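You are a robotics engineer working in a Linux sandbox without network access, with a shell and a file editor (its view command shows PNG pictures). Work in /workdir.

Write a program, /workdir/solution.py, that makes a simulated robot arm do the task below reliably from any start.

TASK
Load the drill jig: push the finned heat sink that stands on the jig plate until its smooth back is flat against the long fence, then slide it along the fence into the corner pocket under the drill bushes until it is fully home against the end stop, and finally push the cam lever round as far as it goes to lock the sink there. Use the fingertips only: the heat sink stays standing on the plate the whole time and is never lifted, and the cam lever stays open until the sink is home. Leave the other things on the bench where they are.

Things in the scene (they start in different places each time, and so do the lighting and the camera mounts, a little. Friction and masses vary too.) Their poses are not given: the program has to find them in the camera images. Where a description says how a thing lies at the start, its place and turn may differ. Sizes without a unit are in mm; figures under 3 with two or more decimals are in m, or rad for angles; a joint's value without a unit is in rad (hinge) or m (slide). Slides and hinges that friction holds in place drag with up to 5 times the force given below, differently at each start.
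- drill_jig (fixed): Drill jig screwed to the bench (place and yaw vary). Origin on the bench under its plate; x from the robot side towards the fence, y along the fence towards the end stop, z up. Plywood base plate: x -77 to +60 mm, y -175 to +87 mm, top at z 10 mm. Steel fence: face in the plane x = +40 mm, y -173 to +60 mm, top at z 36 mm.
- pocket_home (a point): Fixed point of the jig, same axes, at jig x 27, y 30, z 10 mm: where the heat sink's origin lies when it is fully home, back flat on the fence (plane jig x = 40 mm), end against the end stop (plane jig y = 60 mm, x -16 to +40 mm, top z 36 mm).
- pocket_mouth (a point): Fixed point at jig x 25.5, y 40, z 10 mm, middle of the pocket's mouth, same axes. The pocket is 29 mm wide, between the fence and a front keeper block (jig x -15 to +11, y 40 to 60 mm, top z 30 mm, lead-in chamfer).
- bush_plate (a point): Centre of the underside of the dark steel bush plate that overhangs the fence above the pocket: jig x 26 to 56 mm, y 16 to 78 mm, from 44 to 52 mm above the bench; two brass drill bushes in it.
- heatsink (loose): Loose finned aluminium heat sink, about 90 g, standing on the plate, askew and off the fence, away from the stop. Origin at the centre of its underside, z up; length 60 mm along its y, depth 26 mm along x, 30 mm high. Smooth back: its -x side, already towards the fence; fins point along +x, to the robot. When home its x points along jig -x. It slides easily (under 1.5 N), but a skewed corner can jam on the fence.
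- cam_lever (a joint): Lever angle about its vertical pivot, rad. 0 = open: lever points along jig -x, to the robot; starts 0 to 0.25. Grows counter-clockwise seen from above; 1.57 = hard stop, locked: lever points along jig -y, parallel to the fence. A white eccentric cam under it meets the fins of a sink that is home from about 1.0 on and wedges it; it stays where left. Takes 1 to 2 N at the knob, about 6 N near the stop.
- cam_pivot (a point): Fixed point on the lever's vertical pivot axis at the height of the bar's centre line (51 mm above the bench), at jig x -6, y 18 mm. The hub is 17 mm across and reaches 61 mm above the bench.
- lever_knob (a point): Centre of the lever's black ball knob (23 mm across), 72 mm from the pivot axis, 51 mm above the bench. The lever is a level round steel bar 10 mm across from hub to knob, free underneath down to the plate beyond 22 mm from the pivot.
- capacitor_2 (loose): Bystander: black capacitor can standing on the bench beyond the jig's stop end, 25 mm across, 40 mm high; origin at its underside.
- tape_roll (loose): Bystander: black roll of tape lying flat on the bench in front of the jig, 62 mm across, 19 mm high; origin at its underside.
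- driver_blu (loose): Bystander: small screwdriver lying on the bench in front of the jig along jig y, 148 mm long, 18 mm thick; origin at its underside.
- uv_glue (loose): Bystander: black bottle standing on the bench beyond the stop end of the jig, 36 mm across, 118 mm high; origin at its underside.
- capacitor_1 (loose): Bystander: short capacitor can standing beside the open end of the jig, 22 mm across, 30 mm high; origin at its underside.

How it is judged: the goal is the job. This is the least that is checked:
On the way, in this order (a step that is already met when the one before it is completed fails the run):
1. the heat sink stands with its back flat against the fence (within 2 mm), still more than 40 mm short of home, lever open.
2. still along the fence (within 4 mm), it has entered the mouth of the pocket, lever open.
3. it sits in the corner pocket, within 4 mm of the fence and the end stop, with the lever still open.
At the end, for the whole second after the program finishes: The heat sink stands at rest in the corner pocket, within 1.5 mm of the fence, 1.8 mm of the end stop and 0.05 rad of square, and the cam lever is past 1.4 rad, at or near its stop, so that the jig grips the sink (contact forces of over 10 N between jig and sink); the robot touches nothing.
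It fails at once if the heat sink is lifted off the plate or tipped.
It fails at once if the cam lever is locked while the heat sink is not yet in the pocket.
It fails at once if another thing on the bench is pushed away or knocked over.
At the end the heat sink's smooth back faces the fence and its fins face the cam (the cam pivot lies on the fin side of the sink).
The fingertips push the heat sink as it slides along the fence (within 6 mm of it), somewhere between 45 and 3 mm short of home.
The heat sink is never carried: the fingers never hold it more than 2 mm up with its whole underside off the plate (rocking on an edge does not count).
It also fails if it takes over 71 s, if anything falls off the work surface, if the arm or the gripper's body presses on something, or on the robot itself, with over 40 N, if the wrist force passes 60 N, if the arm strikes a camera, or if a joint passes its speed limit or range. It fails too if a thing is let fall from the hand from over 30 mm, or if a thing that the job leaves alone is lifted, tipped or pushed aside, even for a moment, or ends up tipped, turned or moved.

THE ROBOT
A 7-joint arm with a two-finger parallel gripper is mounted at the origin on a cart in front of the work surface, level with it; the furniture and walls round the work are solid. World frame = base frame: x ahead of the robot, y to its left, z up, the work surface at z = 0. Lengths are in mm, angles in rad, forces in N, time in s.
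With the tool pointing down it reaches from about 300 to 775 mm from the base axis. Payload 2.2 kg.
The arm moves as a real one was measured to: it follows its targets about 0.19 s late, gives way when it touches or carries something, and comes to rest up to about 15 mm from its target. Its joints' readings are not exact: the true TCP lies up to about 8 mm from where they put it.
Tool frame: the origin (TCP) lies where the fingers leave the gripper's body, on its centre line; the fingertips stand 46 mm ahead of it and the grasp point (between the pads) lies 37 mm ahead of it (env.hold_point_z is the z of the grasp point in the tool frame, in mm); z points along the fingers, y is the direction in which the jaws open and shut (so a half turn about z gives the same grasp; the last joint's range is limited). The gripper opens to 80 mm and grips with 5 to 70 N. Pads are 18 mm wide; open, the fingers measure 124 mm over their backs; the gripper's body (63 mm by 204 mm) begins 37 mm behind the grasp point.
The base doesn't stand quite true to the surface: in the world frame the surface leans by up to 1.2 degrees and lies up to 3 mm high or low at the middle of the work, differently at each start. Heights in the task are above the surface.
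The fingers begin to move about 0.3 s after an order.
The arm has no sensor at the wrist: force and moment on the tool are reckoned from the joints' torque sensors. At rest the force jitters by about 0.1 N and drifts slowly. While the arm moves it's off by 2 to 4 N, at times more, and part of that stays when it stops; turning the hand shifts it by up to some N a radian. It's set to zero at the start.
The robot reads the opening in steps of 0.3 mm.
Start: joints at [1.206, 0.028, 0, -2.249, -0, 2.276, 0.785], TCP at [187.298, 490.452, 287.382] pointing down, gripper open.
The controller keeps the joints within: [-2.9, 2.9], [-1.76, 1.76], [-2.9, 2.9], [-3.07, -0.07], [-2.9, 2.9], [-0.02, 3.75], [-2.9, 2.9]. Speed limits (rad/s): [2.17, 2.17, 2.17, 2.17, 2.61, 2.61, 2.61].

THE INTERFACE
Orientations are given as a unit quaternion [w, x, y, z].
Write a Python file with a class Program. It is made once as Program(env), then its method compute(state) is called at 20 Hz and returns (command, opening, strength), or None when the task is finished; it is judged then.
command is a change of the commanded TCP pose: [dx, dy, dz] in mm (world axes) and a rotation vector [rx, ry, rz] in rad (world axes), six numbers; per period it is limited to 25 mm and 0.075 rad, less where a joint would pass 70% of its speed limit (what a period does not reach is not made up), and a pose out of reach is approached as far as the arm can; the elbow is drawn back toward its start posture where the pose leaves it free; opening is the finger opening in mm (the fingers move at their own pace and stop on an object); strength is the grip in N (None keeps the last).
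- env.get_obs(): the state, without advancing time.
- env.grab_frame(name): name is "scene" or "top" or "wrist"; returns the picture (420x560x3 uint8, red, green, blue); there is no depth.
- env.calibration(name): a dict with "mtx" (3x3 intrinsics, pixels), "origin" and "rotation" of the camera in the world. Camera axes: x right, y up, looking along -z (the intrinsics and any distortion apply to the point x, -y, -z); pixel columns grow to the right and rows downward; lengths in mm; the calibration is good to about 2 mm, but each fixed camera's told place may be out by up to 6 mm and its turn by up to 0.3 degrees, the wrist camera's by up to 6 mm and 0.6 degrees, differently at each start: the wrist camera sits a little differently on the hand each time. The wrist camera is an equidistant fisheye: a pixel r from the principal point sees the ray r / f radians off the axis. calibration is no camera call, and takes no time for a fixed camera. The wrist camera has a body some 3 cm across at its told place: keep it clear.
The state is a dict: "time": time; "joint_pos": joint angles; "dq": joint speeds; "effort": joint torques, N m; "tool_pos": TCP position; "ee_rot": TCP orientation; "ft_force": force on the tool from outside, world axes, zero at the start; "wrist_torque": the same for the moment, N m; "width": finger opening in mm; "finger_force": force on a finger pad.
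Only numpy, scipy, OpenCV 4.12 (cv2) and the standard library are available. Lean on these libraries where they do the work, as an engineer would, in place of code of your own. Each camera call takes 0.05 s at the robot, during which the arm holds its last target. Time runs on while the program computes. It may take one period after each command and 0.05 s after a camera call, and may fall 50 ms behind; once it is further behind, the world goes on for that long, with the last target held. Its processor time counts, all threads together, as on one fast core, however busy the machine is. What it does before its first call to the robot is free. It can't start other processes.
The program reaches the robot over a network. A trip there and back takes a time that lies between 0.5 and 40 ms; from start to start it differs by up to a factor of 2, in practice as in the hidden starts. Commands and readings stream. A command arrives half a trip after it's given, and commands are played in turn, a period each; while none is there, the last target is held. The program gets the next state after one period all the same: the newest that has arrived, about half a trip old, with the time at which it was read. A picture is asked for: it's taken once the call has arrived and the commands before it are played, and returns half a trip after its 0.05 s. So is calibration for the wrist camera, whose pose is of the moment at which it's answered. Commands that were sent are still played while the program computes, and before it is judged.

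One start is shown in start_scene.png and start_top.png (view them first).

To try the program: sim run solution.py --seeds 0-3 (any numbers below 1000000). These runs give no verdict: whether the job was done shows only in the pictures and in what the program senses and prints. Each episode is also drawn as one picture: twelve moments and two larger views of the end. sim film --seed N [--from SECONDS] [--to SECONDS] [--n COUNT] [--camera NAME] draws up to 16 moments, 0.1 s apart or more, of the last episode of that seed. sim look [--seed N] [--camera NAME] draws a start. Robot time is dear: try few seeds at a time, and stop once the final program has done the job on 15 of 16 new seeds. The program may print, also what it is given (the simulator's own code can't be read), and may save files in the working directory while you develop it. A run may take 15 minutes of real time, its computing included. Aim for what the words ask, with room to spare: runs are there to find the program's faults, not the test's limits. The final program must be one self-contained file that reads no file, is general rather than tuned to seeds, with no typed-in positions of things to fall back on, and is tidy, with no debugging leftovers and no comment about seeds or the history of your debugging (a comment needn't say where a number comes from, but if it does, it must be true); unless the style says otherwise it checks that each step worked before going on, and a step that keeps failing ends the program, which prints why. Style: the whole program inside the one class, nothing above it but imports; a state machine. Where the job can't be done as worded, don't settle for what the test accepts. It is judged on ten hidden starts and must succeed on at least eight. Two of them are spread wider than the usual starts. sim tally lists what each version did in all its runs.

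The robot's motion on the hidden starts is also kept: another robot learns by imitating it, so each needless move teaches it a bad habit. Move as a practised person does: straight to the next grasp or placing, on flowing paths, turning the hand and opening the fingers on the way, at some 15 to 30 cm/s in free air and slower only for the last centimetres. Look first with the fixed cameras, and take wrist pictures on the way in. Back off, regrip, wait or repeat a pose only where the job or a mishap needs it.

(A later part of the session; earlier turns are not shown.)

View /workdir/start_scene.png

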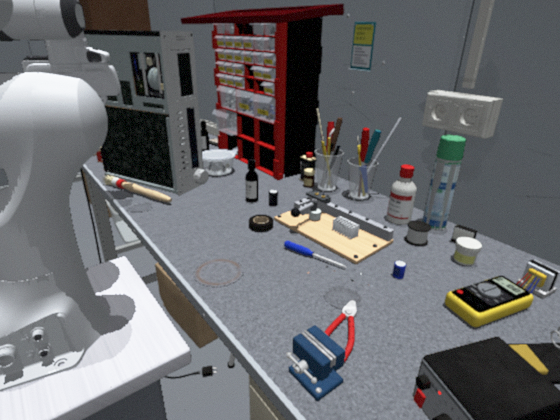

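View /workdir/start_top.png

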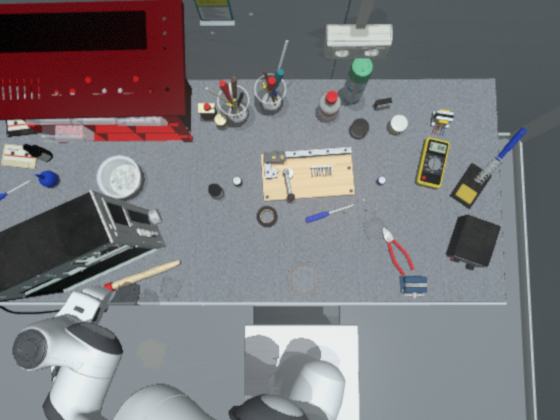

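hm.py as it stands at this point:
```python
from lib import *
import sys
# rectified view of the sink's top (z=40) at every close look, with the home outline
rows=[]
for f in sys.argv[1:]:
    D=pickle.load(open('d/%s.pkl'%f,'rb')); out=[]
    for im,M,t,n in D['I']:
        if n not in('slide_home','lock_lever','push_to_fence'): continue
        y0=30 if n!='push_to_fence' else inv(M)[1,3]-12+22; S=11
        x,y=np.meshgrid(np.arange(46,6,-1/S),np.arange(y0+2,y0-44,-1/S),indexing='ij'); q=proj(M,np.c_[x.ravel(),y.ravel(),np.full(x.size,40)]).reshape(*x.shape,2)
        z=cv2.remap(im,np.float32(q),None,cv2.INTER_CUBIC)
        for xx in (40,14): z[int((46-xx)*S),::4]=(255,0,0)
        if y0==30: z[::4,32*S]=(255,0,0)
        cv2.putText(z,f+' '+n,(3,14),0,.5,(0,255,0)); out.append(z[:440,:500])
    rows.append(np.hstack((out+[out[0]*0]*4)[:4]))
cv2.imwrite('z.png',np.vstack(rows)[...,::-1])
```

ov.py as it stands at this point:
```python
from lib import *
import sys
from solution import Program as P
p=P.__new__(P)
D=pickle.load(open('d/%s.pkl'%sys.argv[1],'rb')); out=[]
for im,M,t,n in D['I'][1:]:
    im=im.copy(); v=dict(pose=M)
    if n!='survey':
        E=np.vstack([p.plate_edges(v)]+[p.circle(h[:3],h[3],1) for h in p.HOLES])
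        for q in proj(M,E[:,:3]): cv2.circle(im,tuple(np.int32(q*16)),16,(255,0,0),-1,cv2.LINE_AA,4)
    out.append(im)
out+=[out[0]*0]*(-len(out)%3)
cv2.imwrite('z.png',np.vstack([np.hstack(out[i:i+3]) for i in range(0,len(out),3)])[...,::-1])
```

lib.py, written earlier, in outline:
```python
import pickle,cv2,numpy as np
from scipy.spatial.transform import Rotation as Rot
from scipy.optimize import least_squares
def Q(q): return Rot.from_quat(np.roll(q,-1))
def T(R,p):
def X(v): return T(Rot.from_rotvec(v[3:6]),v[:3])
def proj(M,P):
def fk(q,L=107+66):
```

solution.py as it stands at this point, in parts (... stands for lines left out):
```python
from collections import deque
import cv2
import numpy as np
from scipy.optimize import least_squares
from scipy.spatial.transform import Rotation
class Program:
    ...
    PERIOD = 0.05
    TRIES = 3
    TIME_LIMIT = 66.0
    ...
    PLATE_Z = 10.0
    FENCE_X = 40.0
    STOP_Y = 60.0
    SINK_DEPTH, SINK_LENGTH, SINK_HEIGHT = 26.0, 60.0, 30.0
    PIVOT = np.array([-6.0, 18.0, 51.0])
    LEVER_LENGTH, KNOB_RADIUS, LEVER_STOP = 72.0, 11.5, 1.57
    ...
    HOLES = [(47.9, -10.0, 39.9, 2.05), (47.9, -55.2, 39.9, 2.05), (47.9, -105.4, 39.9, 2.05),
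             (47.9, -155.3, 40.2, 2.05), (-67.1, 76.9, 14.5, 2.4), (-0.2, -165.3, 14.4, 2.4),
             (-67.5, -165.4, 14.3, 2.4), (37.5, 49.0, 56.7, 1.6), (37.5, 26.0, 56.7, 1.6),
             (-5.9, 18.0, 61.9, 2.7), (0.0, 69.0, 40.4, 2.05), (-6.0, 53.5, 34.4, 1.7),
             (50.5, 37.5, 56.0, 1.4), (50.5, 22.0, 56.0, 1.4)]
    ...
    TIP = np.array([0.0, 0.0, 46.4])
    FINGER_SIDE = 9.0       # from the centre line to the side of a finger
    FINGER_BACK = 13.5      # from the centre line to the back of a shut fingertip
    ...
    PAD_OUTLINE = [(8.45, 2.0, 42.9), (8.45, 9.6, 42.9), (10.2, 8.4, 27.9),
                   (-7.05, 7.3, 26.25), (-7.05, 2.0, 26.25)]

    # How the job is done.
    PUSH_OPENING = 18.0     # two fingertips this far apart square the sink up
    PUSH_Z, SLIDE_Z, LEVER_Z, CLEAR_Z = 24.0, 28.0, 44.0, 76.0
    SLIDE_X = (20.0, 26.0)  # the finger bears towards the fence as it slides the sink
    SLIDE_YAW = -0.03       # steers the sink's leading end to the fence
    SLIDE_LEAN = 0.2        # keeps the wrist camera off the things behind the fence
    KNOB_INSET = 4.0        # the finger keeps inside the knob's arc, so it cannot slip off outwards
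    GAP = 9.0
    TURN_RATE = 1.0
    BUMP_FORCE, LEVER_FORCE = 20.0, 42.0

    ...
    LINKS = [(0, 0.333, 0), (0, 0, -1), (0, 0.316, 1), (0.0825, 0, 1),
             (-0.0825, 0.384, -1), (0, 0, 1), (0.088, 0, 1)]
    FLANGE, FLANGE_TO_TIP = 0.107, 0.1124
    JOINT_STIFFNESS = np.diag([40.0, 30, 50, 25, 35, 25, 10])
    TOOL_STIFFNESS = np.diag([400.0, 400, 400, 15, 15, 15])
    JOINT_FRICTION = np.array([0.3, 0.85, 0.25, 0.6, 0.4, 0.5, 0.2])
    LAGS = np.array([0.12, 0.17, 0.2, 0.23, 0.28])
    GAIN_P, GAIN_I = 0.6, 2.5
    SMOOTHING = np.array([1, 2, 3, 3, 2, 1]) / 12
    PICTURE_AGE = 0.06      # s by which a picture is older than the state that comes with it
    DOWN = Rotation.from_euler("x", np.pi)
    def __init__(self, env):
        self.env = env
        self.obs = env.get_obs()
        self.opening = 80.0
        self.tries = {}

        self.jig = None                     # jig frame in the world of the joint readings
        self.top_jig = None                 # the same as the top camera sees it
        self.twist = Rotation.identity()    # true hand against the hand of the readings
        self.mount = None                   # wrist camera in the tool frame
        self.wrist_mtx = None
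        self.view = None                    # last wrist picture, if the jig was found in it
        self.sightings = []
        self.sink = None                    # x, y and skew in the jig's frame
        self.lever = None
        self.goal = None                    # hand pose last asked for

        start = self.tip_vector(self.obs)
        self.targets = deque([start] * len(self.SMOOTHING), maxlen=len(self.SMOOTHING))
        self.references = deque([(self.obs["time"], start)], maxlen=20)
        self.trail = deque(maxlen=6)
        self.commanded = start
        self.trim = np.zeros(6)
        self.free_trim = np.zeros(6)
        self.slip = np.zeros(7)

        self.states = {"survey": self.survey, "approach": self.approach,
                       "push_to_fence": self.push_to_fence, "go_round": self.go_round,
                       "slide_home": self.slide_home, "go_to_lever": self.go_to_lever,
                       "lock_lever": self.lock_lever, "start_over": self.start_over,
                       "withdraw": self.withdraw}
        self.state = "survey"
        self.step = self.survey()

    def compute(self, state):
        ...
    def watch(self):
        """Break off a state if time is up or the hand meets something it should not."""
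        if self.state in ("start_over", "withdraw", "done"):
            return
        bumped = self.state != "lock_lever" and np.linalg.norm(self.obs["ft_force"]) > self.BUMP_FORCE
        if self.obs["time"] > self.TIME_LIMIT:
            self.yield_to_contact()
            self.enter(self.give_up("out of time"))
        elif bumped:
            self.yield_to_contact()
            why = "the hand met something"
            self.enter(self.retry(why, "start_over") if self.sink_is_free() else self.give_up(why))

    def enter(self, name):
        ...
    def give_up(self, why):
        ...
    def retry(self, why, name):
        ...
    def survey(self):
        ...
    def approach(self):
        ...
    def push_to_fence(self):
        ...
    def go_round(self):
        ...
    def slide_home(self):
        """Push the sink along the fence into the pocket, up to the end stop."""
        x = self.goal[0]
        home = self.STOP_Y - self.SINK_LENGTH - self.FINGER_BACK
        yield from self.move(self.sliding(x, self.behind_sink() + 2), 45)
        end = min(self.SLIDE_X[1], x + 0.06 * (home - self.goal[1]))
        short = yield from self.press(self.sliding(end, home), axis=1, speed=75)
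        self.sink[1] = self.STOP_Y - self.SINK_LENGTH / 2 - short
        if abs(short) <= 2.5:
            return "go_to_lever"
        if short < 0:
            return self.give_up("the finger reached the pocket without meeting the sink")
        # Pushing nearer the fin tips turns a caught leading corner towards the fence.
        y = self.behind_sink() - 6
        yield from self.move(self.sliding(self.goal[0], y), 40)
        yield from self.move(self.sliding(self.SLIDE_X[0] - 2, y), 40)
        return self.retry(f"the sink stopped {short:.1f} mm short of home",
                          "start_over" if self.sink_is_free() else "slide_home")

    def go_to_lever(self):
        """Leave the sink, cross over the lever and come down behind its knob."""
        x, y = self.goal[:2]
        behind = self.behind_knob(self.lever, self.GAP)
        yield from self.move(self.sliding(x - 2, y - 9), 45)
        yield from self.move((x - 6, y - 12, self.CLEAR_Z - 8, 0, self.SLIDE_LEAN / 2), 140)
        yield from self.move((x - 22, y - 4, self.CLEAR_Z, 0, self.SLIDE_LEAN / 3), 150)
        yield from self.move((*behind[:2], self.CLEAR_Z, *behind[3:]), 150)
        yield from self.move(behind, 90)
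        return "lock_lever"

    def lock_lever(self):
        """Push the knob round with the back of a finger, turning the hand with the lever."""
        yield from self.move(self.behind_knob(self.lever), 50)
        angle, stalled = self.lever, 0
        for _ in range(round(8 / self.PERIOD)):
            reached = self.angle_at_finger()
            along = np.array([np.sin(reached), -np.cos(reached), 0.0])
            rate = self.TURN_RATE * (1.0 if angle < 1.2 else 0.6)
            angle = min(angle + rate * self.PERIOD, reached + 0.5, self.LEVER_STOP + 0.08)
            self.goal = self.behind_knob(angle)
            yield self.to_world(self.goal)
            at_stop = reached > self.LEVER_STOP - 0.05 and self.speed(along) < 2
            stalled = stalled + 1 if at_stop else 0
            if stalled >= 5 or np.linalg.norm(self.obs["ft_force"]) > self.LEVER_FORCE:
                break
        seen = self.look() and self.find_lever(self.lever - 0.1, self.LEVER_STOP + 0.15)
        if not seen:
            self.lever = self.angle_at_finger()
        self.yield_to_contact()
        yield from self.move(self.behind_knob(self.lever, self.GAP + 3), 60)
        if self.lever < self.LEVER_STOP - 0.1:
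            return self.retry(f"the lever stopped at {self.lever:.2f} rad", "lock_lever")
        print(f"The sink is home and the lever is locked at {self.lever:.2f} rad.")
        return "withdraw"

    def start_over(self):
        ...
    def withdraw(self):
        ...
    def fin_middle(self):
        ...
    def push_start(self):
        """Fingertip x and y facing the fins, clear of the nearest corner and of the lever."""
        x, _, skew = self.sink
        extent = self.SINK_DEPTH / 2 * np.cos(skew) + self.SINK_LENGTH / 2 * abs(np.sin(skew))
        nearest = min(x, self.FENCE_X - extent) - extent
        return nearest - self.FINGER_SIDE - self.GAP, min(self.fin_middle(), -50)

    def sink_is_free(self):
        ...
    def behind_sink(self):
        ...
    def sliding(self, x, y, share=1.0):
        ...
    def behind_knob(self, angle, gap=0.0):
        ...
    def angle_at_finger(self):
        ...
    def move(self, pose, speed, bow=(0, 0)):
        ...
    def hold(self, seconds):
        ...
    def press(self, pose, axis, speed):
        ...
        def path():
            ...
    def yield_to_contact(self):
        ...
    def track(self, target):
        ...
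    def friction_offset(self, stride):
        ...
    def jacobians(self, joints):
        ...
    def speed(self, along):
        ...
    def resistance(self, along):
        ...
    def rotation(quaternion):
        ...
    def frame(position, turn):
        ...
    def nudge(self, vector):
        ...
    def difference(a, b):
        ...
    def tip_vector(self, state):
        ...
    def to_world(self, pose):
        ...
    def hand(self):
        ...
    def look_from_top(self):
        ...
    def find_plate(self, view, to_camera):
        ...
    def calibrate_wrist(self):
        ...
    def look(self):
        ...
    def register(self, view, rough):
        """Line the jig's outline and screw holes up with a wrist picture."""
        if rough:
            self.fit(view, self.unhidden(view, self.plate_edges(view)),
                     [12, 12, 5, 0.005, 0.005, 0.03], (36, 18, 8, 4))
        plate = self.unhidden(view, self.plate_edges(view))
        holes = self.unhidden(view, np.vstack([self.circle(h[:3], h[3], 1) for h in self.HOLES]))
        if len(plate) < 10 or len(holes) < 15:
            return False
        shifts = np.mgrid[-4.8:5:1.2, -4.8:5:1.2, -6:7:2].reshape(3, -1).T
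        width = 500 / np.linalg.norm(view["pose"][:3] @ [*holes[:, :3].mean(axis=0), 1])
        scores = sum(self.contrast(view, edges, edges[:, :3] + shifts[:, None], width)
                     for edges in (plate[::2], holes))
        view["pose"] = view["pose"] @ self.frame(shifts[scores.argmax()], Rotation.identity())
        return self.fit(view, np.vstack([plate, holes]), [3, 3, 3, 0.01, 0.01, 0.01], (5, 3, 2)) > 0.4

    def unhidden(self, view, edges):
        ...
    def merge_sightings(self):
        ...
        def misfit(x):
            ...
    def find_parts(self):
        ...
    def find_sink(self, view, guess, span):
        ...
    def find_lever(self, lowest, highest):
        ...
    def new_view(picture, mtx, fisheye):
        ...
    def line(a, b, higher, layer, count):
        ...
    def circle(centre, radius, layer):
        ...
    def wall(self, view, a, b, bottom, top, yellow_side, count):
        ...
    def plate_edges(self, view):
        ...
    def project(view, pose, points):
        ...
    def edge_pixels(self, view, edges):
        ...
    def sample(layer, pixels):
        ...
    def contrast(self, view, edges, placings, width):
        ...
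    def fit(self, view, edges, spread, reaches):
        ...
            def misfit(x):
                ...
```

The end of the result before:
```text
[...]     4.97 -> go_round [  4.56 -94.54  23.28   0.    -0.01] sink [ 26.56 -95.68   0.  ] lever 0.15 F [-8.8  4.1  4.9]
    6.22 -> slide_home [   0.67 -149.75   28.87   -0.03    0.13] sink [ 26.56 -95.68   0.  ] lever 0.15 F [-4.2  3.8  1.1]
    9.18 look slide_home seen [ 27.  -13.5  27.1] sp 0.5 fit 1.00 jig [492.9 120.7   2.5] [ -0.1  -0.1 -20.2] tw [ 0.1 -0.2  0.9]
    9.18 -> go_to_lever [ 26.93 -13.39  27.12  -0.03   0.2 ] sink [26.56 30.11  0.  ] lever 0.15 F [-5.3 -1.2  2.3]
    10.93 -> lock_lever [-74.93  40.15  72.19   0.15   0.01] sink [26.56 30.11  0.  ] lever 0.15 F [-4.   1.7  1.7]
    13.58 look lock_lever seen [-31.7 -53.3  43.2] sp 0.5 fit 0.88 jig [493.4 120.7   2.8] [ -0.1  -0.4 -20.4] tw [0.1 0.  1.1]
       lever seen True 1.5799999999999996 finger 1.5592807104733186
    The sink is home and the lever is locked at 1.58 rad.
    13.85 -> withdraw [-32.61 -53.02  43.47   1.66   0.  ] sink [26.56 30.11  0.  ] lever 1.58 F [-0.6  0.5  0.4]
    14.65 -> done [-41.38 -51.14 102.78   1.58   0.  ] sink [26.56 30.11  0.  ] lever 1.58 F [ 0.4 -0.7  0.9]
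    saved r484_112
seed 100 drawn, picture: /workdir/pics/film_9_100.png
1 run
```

```bash
cd /workdir; python3 hm.py r574_51 r556_23 r587_47 r572_108 r484_112; python3 -c "
import cv2; a=cv2.imread('z.png'); cv2.imwrite('y.png',cv2.resize(a[:,:1500],None,fx=.7,fy=.7))"; python3 ov.py r484_112; cp z.png z1.png;  python3 ov.py r572_108; python3 -c "
import cv2,numpy as np; a=np.hstack([cv2.imread(f)[:300,560:1120] for f in ('z.png','z1.png')]); cv2.imwrite('z.png',cv2.resize(a,None,fx=1.7,fy=1.7,interpolation=cv2.INTER_CUBIC))"; sim film --seed 138 --from 3.9 --to 8.2 --n 16 --camera wrist
cat > xy.py <<'E'
from lib import *
import sys
out=[]
for f in sys.argv[1:]:
    L=pickle.load(open('d/%s.pkl'%f,'rb'))['L']; h=np.array([l['hand'] for l in L]); im=np.full((620,760,3),255,np.uint8); P=lambda x,y:(int((90-y)*2.5),int((60-x)*2.5))
    cv2.rectangle(im,P(40,60),P(56,-173),(150,)*3,-1)
    for a,l in zip(h,L):
        if a[2]<110:
            c=(0,0,255) if a[2]<40 else (255,0,0); cv2.circle(im,P(*a[:2]),2,c,-1); cv2.circle(im,(P(*a[:2])[0],int(620-a[2]*2)),1,(0,140,0),-1)
    out.append(im)
cv2.imwrite('m.png',np.hstack(out))
E
python3 xy.py r574_51 r484_112
```

View /workdir/y.png

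View /workdir/z.png

View /workdir/m.png

```text
picture: /workdir/pics/part_1_138.png
```

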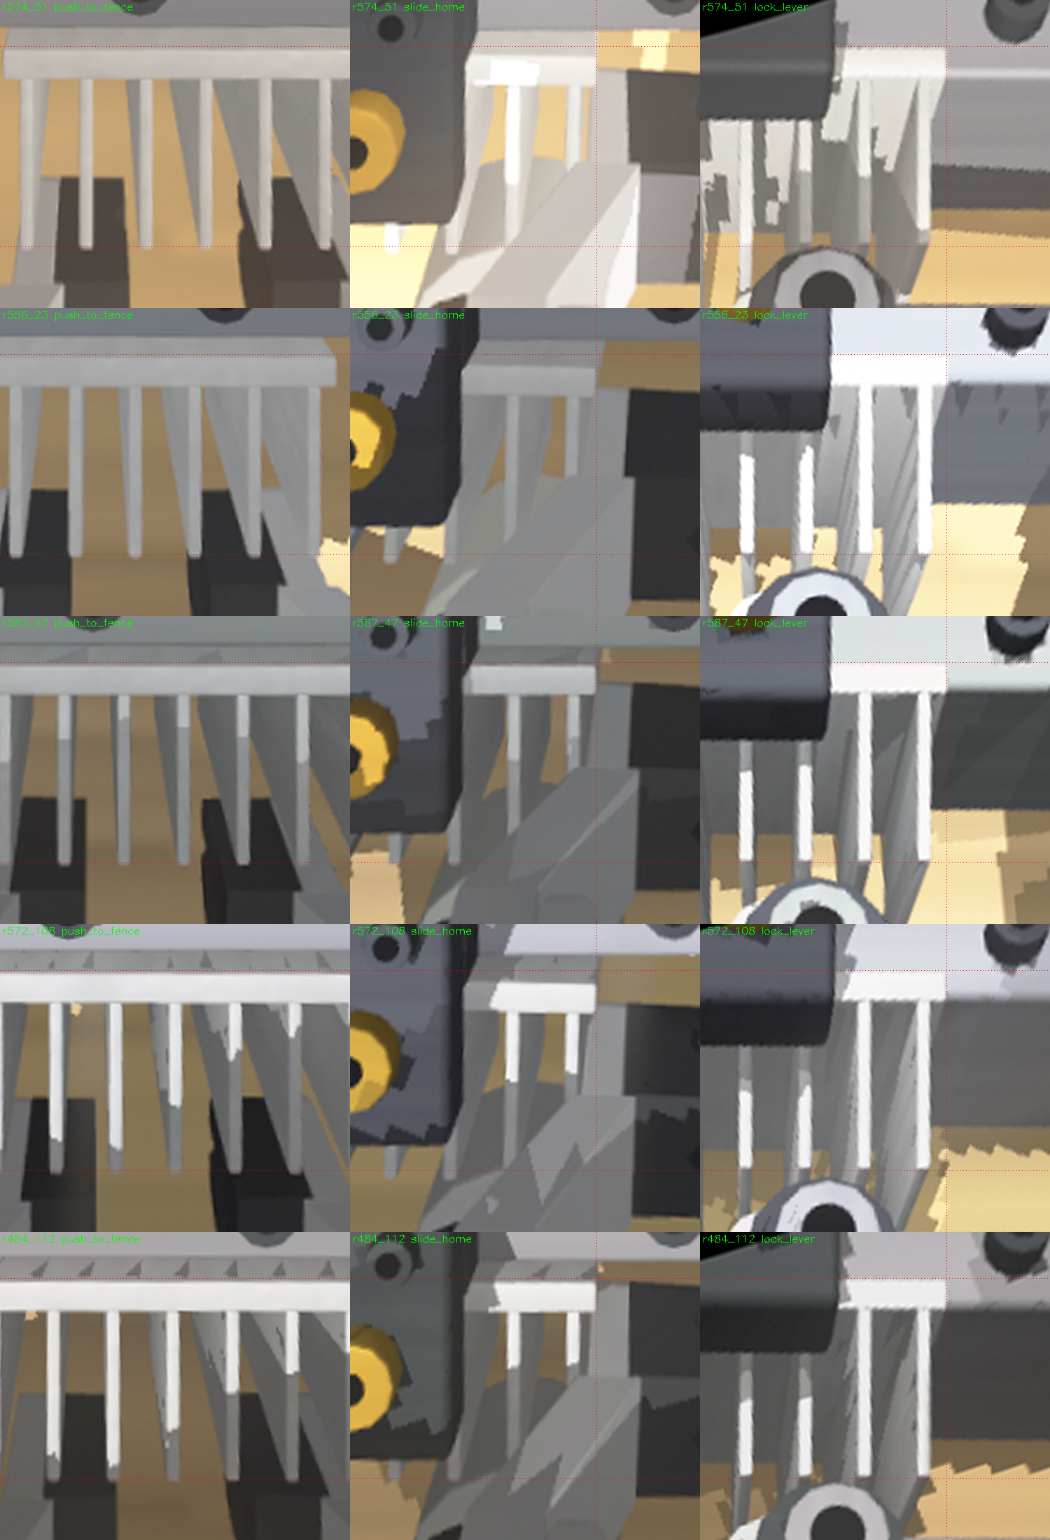

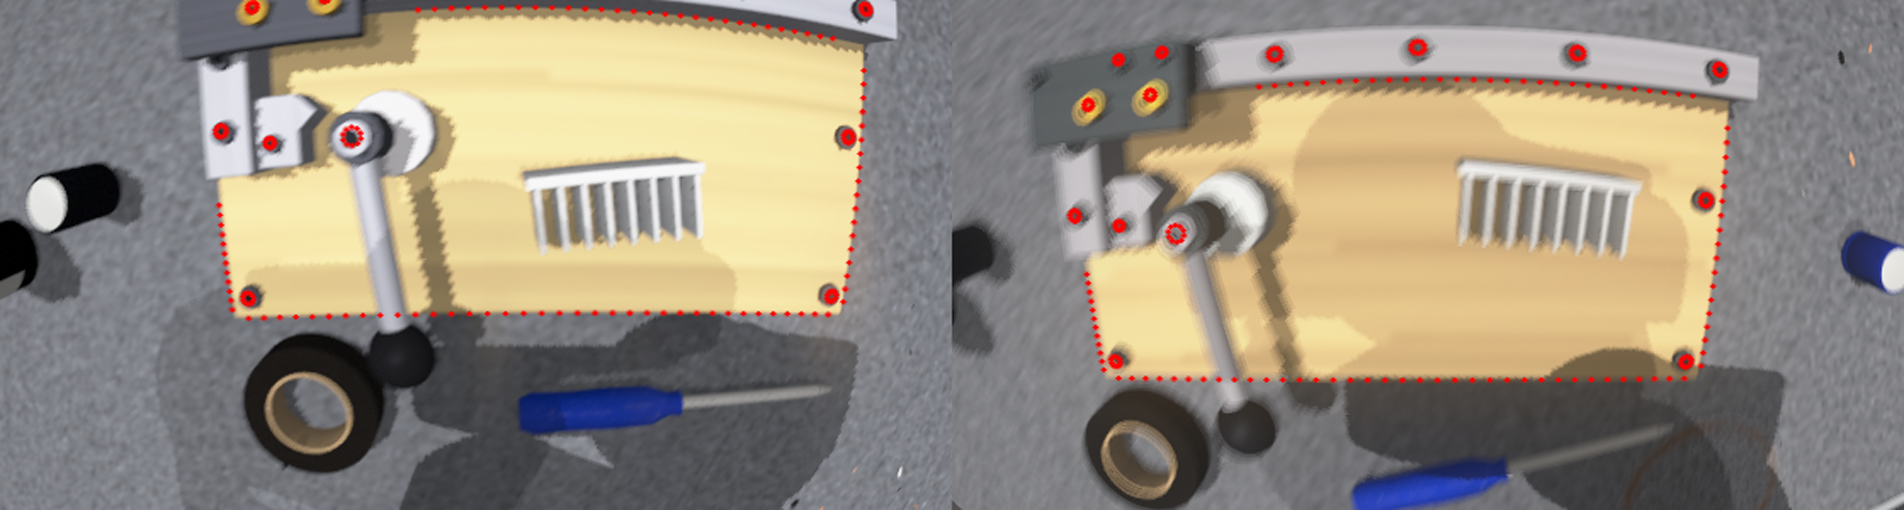

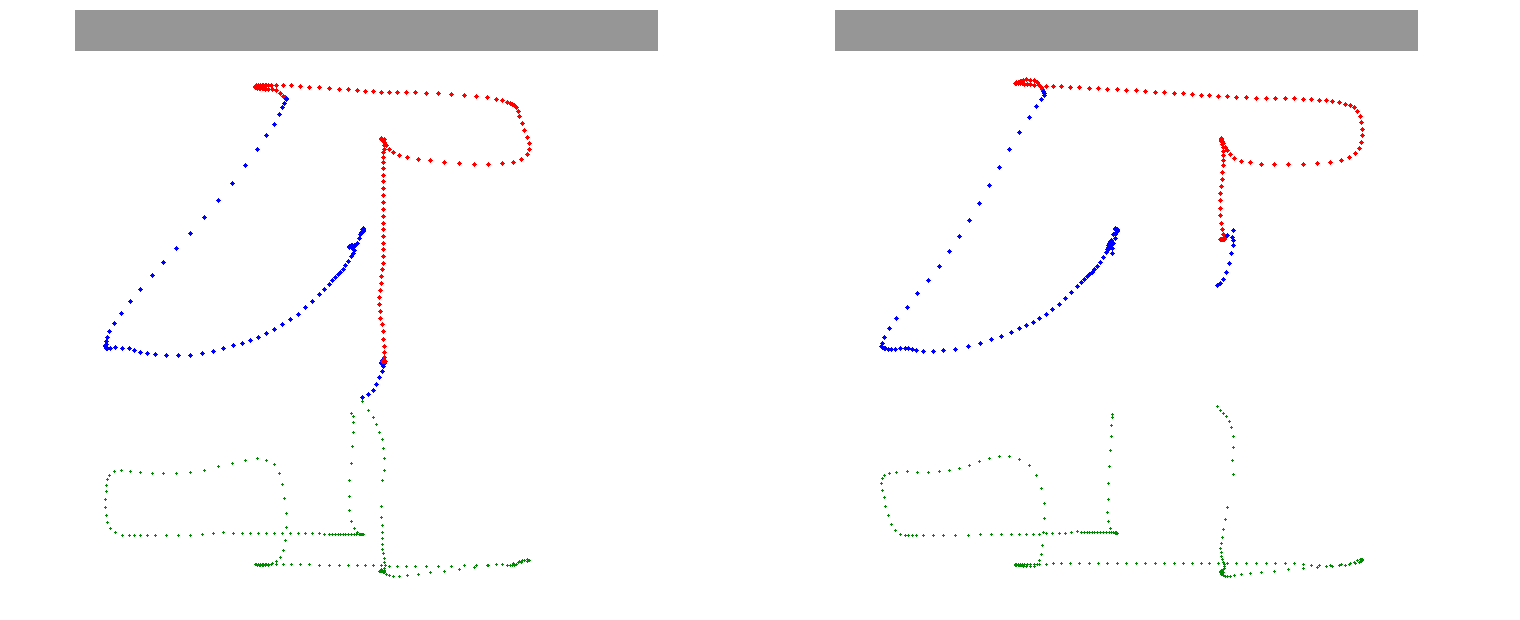

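View /workdir/pics/part_1_138.png

```bash
cd /workdir; cat > ed5.py <<'E'
exec(open('edlib.py').read())
rep("SLIDE_YAW = -0.03       #","SLIDE_YAW = -0.015      #")
rep("return nearest - self.FINGER_SIDE - self.GAP, min","return nearest - self.FINGER_SIDE - self.GAP - 3, min")
rep('''        if rough:
            self.fit(view, self.unhidden(view, self.plate_edges(view)),
                     [12, 12, 5, 0.005, 0.005, 0.03], (36, 18, 8, 4))
''','''        needed = 0.4
        if rough:
            outline = self.fit(view, self.unhidden(view, self.plate_edges(view)),
                               [12, 12, 5, 0.005, 0.005, 0.03], (36, 18, 8, 4))
            if outline > 0.6:
                needed = 0.15   # from far off the outline is proof enough, and motion blurs the holes
''')
rep("(5, 3, 2)) > 0.4\n","(5, 3, 2)) > needed\n")
rep('''        if abs(short) <= 2.5:
            return "go_to_lever"
''','''        if abs(short) <= 2.5:
            yield from self.move(self.sliding(self.goal[0] - 3, self.goal[1] - 10), 45)
            return "go_to_lever"
''')
method('go_to_lever','''
    def go_to_lever(self):
        """Rise, cross over the lever and come down behind its knob."""
        behind = self.behind_knob(self.lever, self.GAP)
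        over = np.r_[behind[:2], self.CLEAR_Z, behind[3:]]
        x, y, _, yaw, lean = self.goal
        risen = np.array([x - 3, y - 2, self.CLEAR_Z - 8, yaw, lean / 2])
        yield from self.move(risen, 140)
        yield from self.move(np.r_[0.85 * risen[:2] + 0.15 * over[:2], self.CLEAR_Z, yaw, lean / 3], 150)
        yield from self.move(over, 150)
        yield from self.move(behind, 90)
        return "lock_lever"
''')
rep('''        seen = self.look() and self.find_lever(self.lever - 0.1, self.LEVER_STOP + 0.15)
        if not seen:
            self.lever = self.angle_at_finger()
        self.yield_to_contact()
        yield from self.move(self.behind_knob(self.lever, self.GAP + 3), 60)
        if self.lever < self.LEVER_STOP - 0.1:
            return self.retry(f"the lever stopped at {self.lever:.2f} rad", "lock_lever")
''','''        if not (self.look() and self.find_lever(self.lever - 0.1, self.LEVER_STOP + 0.15)):
            self.lever = self.angle_at_finger()
        self.yield_to_contact()
        yield from self.move(self.behind_knob(self.angle_at_finger(), self.GAP + 3), 60)
        if self.lever < self.LEVER_STOP - 0.1:
            yield from self.hold(0.4)
            return self.retry(f"the lever stopped at {self.lever:.2f} rad", "go_to_lever")
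''')
open('solution.py','w').write(s)
E
python3 ed5.py; cat > extra.txt <<'E'
    def press(s,pose,axis,speed):
        done=s.__dict__.setdefault('faked',set())
        if axis not in done:
            done.add(axis); p=np.array(pose,float); p[axis]-=(8,20)[axis]
            yield from s.move(p,speed); yield from s.hold(.6); s.look(); s.yield_to_contact(); return pose[axis]-s.goal[axis]
        return (yield from super().press(pose,axis,speed))
    def lock_lever(s):
        s.LEVER_FORCE=42 if 'lock_lever' in s.tries else 8.5
        return (yield from super().lock_lever())
E
(cat solution.py; sed '/#EXTRA/r extra.txt' tail.py) > dev.py; sim run dev.py --seeds 132 | cut -c1-170
```

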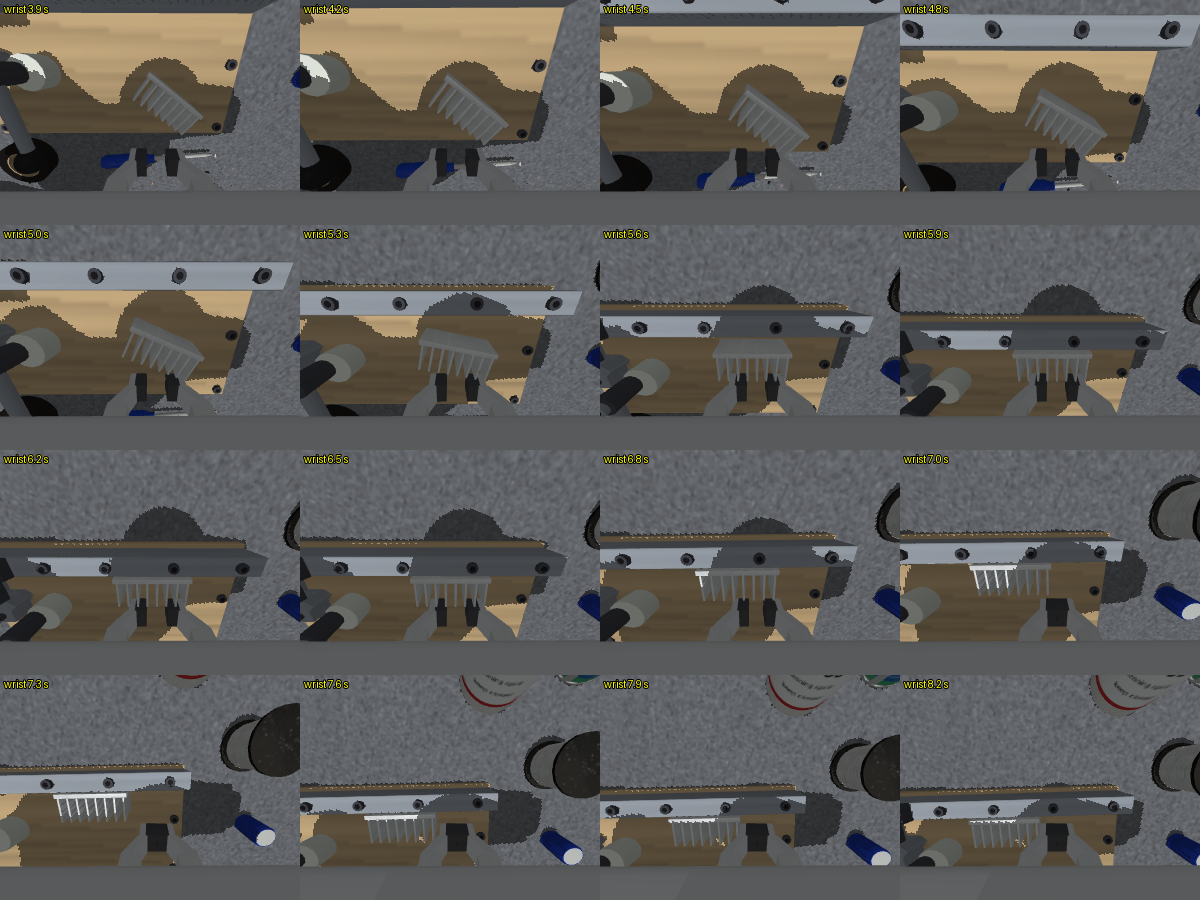

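```text
seed 132: ran (23.47 s, 0.05 s of it while the program computed)
  peaks (forces smoothed over 0.04 s; joint_speed as a share of its limit): {'wrist_N': 14.25, 'joint_speed': 0.41}
  printed:
    0.17 -> approach [-267.83  497.73  237.97    0.9    -0.01] sink [-25.  -70.    0.5] lever None F [ 0.  -0.1  0.1]
    2.73 look approach seen [-94.5 -42.2 136.3] sp 2.2 fit 0.78 jig [595.8  98.3   7.8] [-0.1 -0.2 18. ] tw [ 0.1 -0.1  0.6]
       lever seen True 0.21749999999999967 finger 0.8280074769452895
    3.38 look approach seen [-71.7 -80.9  69.7] sp 1.6 fit 0.82 jig [594.4  99.4   6.7] [-0.3 -0.3 18. ] tw [ 0.3 -0.2  0.8]
    3.74 -> push_to_fence [-72.31 -76.92  38.38   0.    -0.  ] sink [-26.   -70.     0.53] lever 0.22 F [-0.4 -0.6  0.1]
    5.64 look push_to_fence seen [ -1.8 -77.   23.4] sp 0.5 fit 0.87 jig [594.3  99.2   6.2] [-0.4 -0.5 18.1] tw [ 0.3 -0.3  0.8]
    Trying again after push_to_fence: the push ended 6.9 mm short of the fence.
    5.64 -> start_over [ -1.86 -77.02  23.34  -0.    -0.  ] sink [ 20.14 -76.58   0.  ] lever 0.22 F [-0.7 -0.3  0.8]
    6.70 -> approach [-13.25 -80.73  96.82  -0.     0.  ] sink [ 20.14 -76.58   0.  ] lever 0.22 F [ 0.8 -1.1  0.7]
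    6.75 look approach seen [-14.5 -80.3 100.6] sp 0.8 fit 0.96 jig [594.1  99.    6.8] [-0.4 -0.6 18.1] tw [ 0.4 -0.3  0.8]
    7.41 look approach seen [-16.3 -78.7  69.2] sp 1.6 fit 0.82 jig [594.2  99.    6.5] [-0.4 -0.6 18.1] tw [ 0.4 -0.3  0.8]
    7.77 -> push_to_fence [-14.68 -81.99  38.02  -0.01  -0.  ] sink [ 21.14 -81.58   0.03] lever 0.22 F [ 0.8 -1.1  1.7]
    8.77 look push_to_fence seen [  4.6 -82.   24.2] sp 0.5 fit 0.88 jig [594.3  99.    6.1] [-0.5 -0.6 18.1] tw [ 0.4 -0.3  0.9]
    8.77 -> go_round [  4.53 -82.01  24.13   0.    -0.01] sink [ 26.53 -81.     0.  ] lever 0.22 F [-4.2 -2.2  0.5]
    9.97 -> slide_home [  -1.12 -136.21   30.04   -0.01    0.13] sink [ 26.53 -81.     0.  ] lever 0.22 F [-0.7 -2.   1. ]
    12.07 look slide_home seen [ 25.5 -34.7  27.9] sp 0.6 fit 0.96 jig [594.4  99.5   6.4] [-0.4 -0.7 18.1] tw [ 0.4 -0.3  0.8]
    Trying again after slide_home: the sink stopped 20.7 mm short of home.
    12.48 -> slide_home [ 25.24 -36.11  27.93  -0.02   0.2 ] sink [26.53  9.29  0.  ] lever 0.22 F [ 0.3 -0.3  1.1]
    14.83 look slide_home seen [ 18.1 -12.6  28.4] sp 0.5 fit 0.98 jig [594.6 100.2   6.4] [-0.4 -0.7 18. ] tw [ 0.4 -0.3  1. ]
    15.14 -> go_to_lever [ 18.14 -13.28  28.34  -0.02   0.2 ] sink [26.53 31.41  0.  ] lever 0.22 F [ 1.5 -0.7  0.6]
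    16.49 -> lock_lever [-76.14  34.03  71.38   0.2    0.  ] sink [26.53 31.41  0.  ] lever 0.22 F [-0.2 -1.   0.8]
    18.24 look lock_lever seen [-50.3 -43.7  42.8] sp 0.8 fit 0.90 jig [594.9  99.8   6.2] [-0.5 -1.1 17.9] tw [ 0.3 -0.   1.1]
       lever seen True 1.310000000000001 finger 1.2846772055158153
    Trying again after lock_lever: the lever stopped at 1.31 rad.
    18.90 -> go_to_lever [-62.27 -33.61  44.28   1.28   0.  ] sink [26.53 31.41  0.  ] lever 1.31 F [-0.1  0.   1.1]
    19.50 -> lock_lever [-56.02 -40.64  69.72   1.3   -0.  ] sink [26.53 31.41  0.  ] lever 1.31 F [-1.3  0.  -0. ]
    21.10 look lock_lever seen [-32.2 -51.1  42. ] sp 0.5 fit 0.91 jig [595.   99.8   6.2] [-0.7 -1.2 17.9] tw [0.1 0.2 1.1]
       lever seen True 1.5849999999999984 finger 1.5530726438622484
    The sink is home and the lever is locked at 1.58 rad.
    21.36 -> withdraw [-33.03 -50.57  41.95   1.65   0.01] sink [26.53 31.41  0.  ] lever 1.58 F [-0.7 -0.1  0.7]
    22.16 -> done [-44.88 -50.16 103.37   1.56  -0.  ] sink [26.53 31.41  0.  ] lever 1.58 F [ 1.  -0.3 -0.6]
    saved r594_97
seed 132 drawn, picture: /workdir/pics/film_14_132.png
1 run
```

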